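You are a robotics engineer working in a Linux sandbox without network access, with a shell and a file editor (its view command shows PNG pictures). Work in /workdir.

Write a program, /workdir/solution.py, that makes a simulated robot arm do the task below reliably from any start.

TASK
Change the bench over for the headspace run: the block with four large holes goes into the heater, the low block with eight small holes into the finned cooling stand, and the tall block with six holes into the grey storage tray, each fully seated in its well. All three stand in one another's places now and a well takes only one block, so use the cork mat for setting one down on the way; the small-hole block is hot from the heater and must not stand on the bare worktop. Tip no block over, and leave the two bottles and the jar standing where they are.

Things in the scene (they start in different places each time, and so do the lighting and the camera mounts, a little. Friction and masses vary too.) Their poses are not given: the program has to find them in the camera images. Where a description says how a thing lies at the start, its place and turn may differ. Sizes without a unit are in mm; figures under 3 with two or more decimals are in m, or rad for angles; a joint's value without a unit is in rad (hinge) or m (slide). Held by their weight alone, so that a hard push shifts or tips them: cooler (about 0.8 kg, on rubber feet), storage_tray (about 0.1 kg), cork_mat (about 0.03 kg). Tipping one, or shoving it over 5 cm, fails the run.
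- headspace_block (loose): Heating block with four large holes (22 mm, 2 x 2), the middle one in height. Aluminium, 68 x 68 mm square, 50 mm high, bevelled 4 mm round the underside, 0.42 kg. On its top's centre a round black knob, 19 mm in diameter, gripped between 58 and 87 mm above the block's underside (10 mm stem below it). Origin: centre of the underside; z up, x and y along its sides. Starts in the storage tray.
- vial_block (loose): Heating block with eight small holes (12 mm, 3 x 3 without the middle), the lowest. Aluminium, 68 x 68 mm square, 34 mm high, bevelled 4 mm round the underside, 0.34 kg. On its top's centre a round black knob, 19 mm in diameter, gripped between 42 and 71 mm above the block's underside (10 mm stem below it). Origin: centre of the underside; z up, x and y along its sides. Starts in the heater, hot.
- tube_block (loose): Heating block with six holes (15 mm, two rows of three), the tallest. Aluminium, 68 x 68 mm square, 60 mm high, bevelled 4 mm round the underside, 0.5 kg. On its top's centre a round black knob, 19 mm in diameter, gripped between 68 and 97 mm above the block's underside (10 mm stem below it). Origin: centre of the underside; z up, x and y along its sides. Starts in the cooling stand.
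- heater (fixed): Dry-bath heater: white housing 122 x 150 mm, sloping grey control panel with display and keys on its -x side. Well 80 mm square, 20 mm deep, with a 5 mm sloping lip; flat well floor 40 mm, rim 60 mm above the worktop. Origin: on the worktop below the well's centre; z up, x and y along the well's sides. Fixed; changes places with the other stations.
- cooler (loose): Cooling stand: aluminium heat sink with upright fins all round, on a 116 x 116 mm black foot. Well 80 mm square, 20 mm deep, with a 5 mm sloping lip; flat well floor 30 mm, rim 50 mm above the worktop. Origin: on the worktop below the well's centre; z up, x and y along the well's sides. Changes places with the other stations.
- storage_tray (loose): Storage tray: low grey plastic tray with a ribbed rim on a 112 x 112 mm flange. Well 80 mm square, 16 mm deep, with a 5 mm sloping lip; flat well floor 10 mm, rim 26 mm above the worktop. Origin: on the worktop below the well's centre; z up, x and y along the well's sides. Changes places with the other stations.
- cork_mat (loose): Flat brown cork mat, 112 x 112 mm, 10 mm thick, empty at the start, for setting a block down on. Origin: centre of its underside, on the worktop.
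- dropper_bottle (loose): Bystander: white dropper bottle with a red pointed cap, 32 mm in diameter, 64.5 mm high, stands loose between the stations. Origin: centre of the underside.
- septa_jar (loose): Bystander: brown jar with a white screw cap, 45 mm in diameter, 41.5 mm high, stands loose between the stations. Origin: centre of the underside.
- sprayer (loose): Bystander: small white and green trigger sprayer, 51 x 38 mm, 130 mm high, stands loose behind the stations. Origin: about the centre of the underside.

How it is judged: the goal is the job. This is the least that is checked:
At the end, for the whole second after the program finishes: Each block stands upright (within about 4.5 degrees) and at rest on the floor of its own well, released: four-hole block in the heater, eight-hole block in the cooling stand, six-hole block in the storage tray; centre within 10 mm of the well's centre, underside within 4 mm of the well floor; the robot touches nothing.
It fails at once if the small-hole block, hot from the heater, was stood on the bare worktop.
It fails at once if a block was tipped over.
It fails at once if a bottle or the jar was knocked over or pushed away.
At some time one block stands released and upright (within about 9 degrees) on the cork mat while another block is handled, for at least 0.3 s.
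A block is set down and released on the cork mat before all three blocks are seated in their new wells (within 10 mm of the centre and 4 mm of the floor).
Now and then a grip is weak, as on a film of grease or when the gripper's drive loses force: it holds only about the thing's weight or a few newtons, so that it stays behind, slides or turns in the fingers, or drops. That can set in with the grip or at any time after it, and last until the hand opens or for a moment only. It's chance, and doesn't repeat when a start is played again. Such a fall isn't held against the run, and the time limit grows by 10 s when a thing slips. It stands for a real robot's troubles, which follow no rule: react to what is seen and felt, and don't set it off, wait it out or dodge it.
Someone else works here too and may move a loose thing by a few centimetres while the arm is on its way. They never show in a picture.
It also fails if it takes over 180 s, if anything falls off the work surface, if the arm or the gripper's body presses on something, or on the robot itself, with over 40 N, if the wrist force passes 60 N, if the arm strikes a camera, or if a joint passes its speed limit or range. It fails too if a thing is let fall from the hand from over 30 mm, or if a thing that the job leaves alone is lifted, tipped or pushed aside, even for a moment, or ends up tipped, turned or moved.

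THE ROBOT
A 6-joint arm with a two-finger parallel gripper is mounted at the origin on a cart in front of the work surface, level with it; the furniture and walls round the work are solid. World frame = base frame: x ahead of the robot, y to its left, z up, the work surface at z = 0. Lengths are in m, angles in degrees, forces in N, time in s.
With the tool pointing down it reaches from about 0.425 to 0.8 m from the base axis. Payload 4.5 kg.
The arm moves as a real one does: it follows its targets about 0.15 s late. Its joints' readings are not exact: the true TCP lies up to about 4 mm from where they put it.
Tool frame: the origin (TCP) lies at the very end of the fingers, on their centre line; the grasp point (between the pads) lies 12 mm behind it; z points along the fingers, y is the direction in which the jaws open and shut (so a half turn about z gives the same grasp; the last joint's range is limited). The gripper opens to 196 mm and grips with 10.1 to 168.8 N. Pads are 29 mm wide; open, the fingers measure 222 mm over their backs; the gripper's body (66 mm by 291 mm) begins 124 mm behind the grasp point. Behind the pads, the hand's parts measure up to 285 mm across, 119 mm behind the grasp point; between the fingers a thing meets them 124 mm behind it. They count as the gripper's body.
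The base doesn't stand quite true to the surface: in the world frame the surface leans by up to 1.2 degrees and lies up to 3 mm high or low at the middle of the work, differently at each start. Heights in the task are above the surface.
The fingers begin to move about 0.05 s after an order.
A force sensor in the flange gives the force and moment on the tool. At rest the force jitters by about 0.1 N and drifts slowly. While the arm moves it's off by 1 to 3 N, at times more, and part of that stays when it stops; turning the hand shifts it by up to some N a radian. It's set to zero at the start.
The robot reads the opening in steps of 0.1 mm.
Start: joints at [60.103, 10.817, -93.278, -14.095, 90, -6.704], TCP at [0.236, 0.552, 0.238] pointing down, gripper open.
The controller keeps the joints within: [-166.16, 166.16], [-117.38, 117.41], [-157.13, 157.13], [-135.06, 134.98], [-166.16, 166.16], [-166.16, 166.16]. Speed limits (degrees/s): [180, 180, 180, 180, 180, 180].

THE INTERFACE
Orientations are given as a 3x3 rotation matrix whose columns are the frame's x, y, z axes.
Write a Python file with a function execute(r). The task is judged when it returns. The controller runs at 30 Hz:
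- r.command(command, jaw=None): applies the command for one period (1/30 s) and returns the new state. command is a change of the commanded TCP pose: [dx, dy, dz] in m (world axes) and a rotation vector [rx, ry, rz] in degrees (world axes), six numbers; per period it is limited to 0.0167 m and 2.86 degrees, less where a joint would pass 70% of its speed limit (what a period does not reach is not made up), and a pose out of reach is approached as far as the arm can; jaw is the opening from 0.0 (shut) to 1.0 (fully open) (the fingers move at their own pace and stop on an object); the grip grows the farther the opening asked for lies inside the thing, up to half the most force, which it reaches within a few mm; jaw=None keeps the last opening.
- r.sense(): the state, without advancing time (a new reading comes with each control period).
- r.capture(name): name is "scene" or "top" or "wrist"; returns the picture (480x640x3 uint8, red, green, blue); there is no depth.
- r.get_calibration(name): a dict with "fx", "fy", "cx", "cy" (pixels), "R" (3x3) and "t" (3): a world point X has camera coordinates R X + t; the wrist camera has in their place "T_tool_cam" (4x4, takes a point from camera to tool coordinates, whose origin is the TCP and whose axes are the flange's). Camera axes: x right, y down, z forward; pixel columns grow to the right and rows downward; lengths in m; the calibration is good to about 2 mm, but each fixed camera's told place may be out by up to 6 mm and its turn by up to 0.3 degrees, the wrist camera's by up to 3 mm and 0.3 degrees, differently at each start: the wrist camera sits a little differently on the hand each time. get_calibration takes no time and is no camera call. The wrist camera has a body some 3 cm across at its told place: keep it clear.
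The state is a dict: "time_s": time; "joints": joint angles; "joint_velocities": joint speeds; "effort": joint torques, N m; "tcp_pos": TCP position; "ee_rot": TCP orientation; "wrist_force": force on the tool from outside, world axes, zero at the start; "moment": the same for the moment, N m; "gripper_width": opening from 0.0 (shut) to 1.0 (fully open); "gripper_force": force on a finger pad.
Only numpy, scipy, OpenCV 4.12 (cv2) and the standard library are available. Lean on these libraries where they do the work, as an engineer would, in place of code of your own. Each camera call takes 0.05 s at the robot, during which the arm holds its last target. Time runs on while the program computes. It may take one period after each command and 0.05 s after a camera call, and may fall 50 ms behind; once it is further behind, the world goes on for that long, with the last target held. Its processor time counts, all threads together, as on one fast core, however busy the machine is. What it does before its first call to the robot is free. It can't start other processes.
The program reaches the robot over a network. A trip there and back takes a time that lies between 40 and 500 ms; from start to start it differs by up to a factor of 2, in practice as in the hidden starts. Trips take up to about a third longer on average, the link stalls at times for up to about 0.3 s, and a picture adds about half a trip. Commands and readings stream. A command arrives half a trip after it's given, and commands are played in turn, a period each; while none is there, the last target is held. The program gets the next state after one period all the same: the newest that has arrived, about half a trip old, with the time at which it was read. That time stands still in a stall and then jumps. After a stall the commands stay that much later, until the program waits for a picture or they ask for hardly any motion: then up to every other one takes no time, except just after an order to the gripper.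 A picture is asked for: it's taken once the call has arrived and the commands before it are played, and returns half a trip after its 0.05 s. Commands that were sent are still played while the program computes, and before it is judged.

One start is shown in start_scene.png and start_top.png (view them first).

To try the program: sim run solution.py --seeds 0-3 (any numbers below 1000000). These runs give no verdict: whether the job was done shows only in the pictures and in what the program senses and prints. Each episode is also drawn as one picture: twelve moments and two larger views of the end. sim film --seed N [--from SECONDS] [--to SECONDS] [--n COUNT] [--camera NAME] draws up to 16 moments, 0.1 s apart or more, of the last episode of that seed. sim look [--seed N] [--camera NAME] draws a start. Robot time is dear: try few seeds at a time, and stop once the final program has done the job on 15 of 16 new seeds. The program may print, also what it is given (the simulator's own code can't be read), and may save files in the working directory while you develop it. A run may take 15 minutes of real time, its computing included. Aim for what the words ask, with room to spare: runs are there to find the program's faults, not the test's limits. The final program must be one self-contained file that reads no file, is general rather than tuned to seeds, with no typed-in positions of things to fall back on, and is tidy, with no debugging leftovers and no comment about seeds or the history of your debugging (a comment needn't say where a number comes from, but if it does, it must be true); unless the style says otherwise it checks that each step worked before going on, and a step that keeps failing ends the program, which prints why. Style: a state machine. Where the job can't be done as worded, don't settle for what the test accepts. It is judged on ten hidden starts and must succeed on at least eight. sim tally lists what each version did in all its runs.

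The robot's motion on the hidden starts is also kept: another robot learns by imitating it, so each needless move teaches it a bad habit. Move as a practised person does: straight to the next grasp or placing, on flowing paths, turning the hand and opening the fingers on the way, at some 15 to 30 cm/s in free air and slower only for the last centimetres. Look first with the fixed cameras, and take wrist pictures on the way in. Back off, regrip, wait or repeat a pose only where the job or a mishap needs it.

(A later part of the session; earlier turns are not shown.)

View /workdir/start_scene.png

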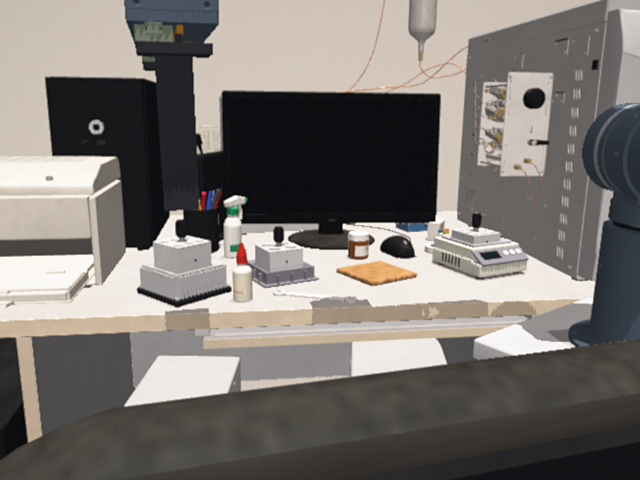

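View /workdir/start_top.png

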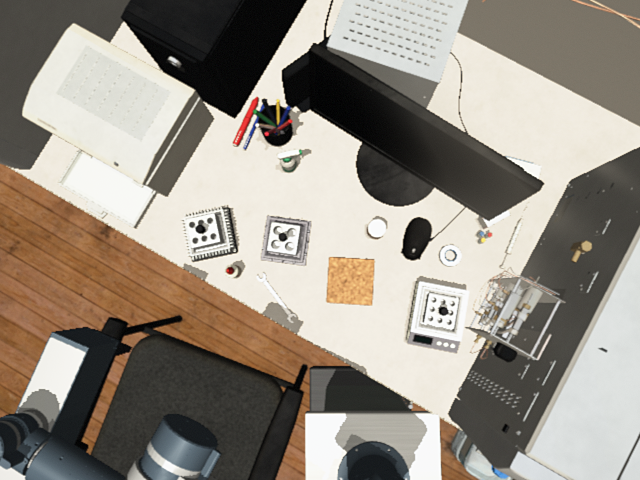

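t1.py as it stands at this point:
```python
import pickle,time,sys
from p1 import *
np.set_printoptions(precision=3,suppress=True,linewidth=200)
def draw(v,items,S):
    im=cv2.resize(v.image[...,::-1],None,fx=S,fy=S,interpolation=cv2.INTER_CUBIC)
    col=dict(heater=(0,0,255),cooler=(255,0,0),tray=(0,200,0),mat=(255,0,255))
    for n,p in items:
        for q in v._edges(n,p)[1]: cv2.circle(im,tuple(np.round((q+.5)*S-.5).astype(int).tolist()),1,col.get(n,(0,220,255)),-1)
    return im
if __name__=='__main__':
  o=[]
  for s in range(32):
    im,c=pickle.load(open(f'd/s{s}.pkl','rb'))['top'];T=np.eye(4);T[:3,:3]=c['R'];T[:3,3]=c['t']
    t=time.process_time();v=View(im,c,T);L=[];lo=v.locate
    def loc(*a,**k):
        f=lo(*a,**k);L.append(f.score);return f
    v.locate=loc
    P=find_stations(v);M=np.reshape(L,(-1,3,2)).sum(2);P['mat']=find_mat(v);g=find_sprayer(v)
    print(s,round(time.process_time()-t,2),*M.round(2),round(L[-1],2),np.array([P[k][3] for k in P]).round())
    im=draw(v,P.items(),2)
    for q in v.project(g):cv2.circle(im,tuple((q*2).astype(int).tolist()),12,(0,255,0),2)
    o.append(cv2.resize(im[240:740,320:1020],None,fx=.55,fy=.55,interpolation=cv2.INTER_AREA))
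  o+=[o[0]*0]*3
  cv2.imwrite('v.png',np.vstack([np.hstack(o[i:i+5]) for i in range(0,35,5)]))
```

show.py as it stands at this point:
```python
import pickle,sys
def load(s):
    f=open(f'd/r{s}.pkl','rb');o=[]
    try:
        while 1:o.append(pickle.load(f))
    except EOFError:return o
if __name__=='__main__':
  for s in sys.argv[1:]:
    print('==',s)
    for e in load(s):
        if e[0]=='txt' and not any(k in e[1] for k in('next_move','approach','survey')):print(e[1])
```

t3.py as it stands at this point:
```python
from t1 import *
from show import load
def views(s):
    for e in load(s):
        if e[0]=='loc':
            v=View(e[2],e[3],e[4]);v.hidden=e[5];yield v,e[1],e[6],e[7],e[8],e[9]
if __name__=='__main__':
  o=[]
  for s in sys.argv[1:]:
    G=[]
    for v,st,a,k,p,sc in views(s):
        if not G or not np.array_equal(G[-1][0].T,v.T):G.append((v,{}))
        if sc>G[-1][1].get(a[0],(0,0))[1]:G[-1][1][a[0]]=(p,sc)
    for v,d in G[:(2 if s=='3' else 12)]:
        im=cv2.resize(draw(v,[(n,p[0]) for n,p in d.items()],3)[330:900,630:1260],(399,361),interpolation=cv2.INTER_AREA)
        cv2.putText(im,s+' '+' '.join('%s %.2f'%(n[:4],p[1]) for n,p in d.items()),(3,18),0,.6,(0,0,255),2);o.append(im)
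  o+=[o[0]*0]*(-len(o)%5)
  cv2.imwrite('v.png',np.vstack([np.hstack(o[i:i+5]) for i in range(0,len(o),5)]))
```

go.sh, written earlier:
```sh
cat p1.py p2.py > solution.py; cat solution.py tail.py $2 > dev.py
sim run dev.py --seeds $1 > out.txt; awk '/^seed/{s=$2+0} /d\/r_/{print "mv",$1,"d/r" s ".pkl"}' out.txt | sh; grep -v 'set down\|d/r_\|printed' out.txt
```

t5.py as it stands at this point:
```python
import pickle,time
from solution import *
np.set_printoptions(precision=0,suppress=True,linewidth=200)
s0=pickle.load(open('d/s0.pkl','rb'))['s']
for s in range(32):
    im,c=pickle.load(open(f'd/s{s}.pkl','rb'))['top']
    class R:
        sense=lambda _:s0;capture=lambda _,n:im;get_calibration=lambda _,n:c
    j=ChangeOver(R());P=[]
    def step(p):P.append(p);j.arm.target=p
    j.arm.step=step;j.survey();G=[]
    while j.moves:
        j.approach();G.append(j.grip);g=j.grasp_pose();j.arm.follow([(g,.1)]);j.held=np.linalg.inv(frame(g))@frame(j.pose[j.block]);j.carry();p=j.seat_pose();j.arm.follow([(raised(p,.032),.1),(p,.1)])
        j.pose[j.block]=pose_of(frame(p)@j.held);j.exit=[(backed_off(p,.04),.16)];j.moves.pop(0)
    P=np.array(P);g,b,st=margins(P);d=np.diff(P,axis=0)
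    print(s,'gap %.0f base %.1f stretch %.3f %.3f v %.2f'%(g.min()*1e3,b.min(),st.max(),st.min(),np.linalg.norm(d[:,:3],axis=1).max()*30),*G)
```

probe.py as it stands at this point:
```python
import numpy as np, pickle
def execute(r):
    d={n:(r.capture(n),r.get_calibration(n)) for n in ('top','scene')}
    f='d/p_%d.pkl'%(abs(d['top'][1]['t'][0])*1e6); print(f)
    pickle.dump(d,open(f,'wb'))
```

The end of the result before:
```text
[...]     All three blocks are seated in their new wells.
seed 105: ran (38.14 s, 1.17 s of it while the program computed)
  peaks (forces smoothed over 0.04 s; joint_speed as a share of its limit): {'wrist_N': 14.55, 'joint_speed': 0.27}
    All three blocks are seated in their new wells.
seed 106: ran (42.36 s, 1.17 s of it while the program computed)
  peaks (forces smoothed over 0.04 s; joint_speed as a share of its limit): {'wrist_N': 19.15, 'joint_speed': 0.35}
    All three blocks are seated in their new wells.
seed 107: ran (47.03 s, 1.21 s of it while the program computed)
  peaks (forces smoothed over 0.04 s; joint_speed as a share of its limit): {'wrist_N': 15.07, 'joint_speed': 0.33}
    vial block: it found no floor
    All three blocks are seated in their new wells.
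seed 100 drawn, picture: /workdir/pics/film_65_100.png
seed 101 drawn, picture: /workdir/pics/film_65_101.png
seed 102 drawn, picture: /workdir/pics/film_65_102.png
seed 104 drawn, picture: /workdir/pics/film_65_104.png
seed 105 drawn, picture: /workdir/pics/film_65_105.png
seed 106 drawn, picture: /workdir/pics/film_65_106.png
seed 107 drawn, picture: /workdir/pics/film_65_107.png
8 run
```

```bash
cd /workdir; sed -i "s/('top','scene')/('top',)/" probe.py; for r in 103 32-79; do sim run probe.py --seeds $r | awk '/^seed/{s=$2+0} /d\/p_/{print "mv",$1,"d/s" s ".pkl"}' | sh; done
cat > t7.py <<'E'
from t1 import *
o=[]
for s in [103]+list(range(80)):
    im,c=pickle.load(open(f'd/s{s}.pkl','rb'))['top'];T=np.eye(4);T[:3,:3]=c['R'];T[:3,3]=c['t']
    v=View(im,c,T);L=[];lo=v.locate
    def loc(*a,**k):
        f=lo(*a,**k);L.append(f.score);return f
    v.locate=loc
    try:
        P=find_stations(v);M=np.reshape(L,(-1,3,2)).sum(2);n=len(M);M=M[M.max(1)>.85];tot=sorted(M[range(3),p].sum() for p in itertools.permutations(range(3)))
        L.clear();P['mat']=find_mat(v);g=find_sprayer(v)
        print(s,n,M.max(1).min().round(2),(tot[-1]-tot[-2]).round(2),np.round(L,2),(apart(g,np.array([.81,.23]))>.05).sum(),end=' | ')
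    except JobFailed as e: print('\nFAIL',s,e);o.append(np.hstack([im[...,::-1],cv2.applyColorMap(np.clip(v.orange*400,0,255).astype('u1'),cv2.COLORMAP_JET)]))
if o:cv2.imwrite('v2.png',np.vstack(o[:4]))
E
OPENBLAS_NUM_THREADS=1 python3 t7.py; echo; sh go.sh 107; python3 show.py 107 | grep -B13 -A8 lift_again; python3 show.py 20 | sed -n '14,52p'; python3 t3.py 107 20
```

View /workdir/v2.png

View /workdir/v.png

```text

FAIL 103 the top camera does not show the cork mat
0 3 1.11 0.55 [0.86] 3 | 1 3 1.08 0.5 [0.83] 4 | 2 4 1.13 0.65 [0.85] 3 | 3 4 1.07 0.48 [0.86] 4 | 4 3 1.01 0.55 [0.87] 4 | 5 4 1.12 0.44 [0.81] 4 | 6 3 1.09 0.49 [0.87] 2 | 7 3 1.15 0.54 [0.86] 4 | 8 4 1.18 0.41 [0.85] 3 | 9 3 1.08 0.58 [0.81] 4 | 10 3 1.09 0.44 [0.82] 2 | 11 3 1.24 0.68 [0.86] 5 | 12 3 1.09 0.56 [0.86] 4 | 13 3 1.09 0.51 [0.83] 2 | 14 3 1.09 0.6 [0.83] 4 | 15 3 1.17 0.55 [0.84] 2 | 16 3 1.15 0.45 [0.85] 3 | 17 3 1.05 0.52 [0.84] 3 | 18 3 1.1 0.41 [0.86] 6 | 19 3 1.16 0.65 [0.86] 2 | 20 6 1.14 0.52 [0.85] 3 | 21 4 1.07 0.38 [0.86] 3 | 22 3 1.22 0.64 [0.84] 2 | 23 3 1.23 0.61 [0.82] 3 | 24 4 1.18 0.45 [0.73] 3 | 25 3 1.24 0.6 [0.84] 2 | 26 3 1.12 0.32 [0.86] 2 | 27 3 1.16 0.63 [0.84] 3 | 28 3 1.07 0.63 [0.87] 5 | 29 3 1.12 0.54 [0.86] 3 | 30 4 1.2 0.57 [0.86] 2 | 31 4 1.16 0.51 [0.81] 5 | 32 3 1.05 0.39 [0.87] 4 | 33 3 1.22 0.6 [0.84] 3 | 34 3 1.0 0.31 [0.81] 2 | 35 3 1.1 0.49 [0.84] 4 | 36 3 1.14 0.5 [0.85] 2 | 37 3 1.17 0.45 [0.85] 3 | 38 3 1.2 0.51 [0.85] 3 | 39 3 1.04 0.6 [0.81] 3 | 40 3 1.04 0.59 [0.85] 4 | 41 4 1.02 0.39 [0.84] 3 | 42 3 1.25 0.74 [0.65] 2 | 43 4 0.94 0.4 [0.83] 3 | 44 3 1.18 0.63 [0.8] 3 | 45 3 1.13 0.73 [0.82] 3 | 46 3 1.13 0.48 [0.84] 3 | 47 3 1.19 0.62 [0.86] 2 | 48 4 1.11 0.49 [0.84] 3 | 49 3 1.18 0.59 [0.86] 3 | 50 4 1.25 0.72 [0.85] 3 | 51 4 1.23 0.55 [0.82] 5 | 52 3 1.11 0.58 [0.85] 3 | 53 3 1.15 0.39 [0.8] 4 | 54 3 1.16 0.46 [0.83] 3 | 55 3 1.15 0.52 [0.87] 4 | 56 3 1.23 0.56 [0.86] 4 | 57 3 1.15 0.6 [0.78] 3 | 58 3 1.25 0.49 [0.83] 2 | 59 4 1.16 0.54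 [0.82] 3 | 60 4 1.25 0.67 [0.86] 3 | 61 4 1.06 0.47 [0.86] 3 | 62 3 1.05 0.31 [0.87] 4 | 63 3 1.23 0.57 [0.83] 2 | 64 4 1.11 0.41 [0.85] 3 | 65 3 1.18 0.54 [0.87] 3 | 66 5 1.08 0.36 [0.84] 2 | 67 3 1.21 0.52 [0.86] 3 | 68 3 1.26 0.7 [0.84] 3 | 69 3 1.18 0.48 [0.86] 2 | 70 3 1.04 0.5 [0.85] 3 | 71 3 1.06 0.49 [0.76] 2 | 72 4 1.21 0.37 [0.84] 2 | 73 4 1.09 0.46 [0.86] 5 | 74 3 1.15 0.58 [0.82] 4 | 75 3 1.03 0.51 [0.83] 3 | 76 3 1.09 0.63 [0.86] 4 | 77 3 1.2 0.54 [0.81] 3 | 78 4 1.09 0.52 [0.83] 4 | 79 3 1.09 0.57 [0.85] 2 | 
seed 107: ran (41.29 s, 0.91 s of it while the program computed)
  peaks (forces smoothed over 0.04 s; joint_speed as a share of its limit): {'wrist_N': 15.01, 'joint_speed': 0.32}
    All three blocks are seated in their new wells.
seed 107 drawn, picture: /workdir/pics/film_115_107.png
1 run
10.2 release gap -0.2 w17.3 F25
11.9 sight_block  w50.0 F0
     vial [476.8 118.3  43.6   0.1] d[ 1.3  3.6  3.6 -0.1] 0.59
     heater [478.5 117.2   1.6   0.2] d[ 1.7 -1.  -2.   0.1] 0.66
     vial [476.7 118.2  42.6   0. ] d[-0.1 -0.1  0.1 -0. ] 0.59
12.5 grasp [50.   0.  10.6] w50.0 F0
14.1 carry  w18.4 F0
15.4 slipped  w16.7 F0
16.7 sight_block  w50.0 F0
     vial [473.2 133.7  21.4   1.1] d[-60.2  16.1  21.4   0.4] 0.40
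17.2 search  w50.0 F0
     vial [476.9 110.8  21.  -86.3] d[ -0.1  -0.7   1.  -86.3] 0.67
     vial [408.1 127.3  19.9  91.2] d[ 1.5  0.8 -0.1 91.2] 0.20
     vial [802.3 223.8  19.9 -20.4] d[ 10.8   0.3  -0.1 -20.4] 0.16
     vial [ 547.7 -195.5   20.1   38.2] d[ 9.3  7.   0.1 38.2] 0.17
23.0 sight_block  w50.0 F0
     vial [479.3 114.9  44.5 -86.3] d[ 2.4  4.1 23.5  0.1] 0.64
23.6 grasp [60.   0.   7.1] w50.0 F0
25.3 carry  w18.4 F0
26.4 slipped  w16.7 F0
27.6 sight_block  w50.0 F0
     vial [479.5 115.2  45.2 -86. ] d[-32.5  -0.   45.2   0.2] 0.68
29.1 sight_block  w50.0 F0
     vial [479.  114.7  44.5 -85.9] d[-0.5 -0.5 -0.6  0.2] 0.66
29.6 grasp [60.   0.   6.7] w50.0 F0
31.4 carry  w17.9 F3
32.7 sight_place  w17.3 F24
     vial [649.7 114.4 105.7 -79.7] d[ 0.3  0.5 -0.1 -0.5] 0.49
     vial [649.7 114.3 103.7 -79.6] d[ 0.3  0.3 -2.1 -0.4] 0.52
     cooler [649.6 115.6   5.6  11.3] d[-0.1  1.5  0.1  0.5] 0.48
33.4 lower held [   0.2   -0.1  -59.7 -146.3   -0.    -0.1] w17.3 F24
35.5 release gap 1.8 w17.3 F24
37.7 sight_block  w50.0 F0
     headspace [ 423.9 -219.2   18.3   -5.6] d[ 1.5  6.4  8.3 -0.7] 0.60
     tray [ 424.3 -219.8    5.7   -5.9] d[ 0.4 -0.5 -2.6 -0.4] 0.62
     headspace [ 423.6 -219.9   17.1   -5.6] d[-0.4 -0.7  0.1 -0. ] 0.59
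38.4 grasp [60.  25.   5.1] w50.0 F0
40.0 carry  w18.7 F1
42.0 sight_place  w17.4 F26
```

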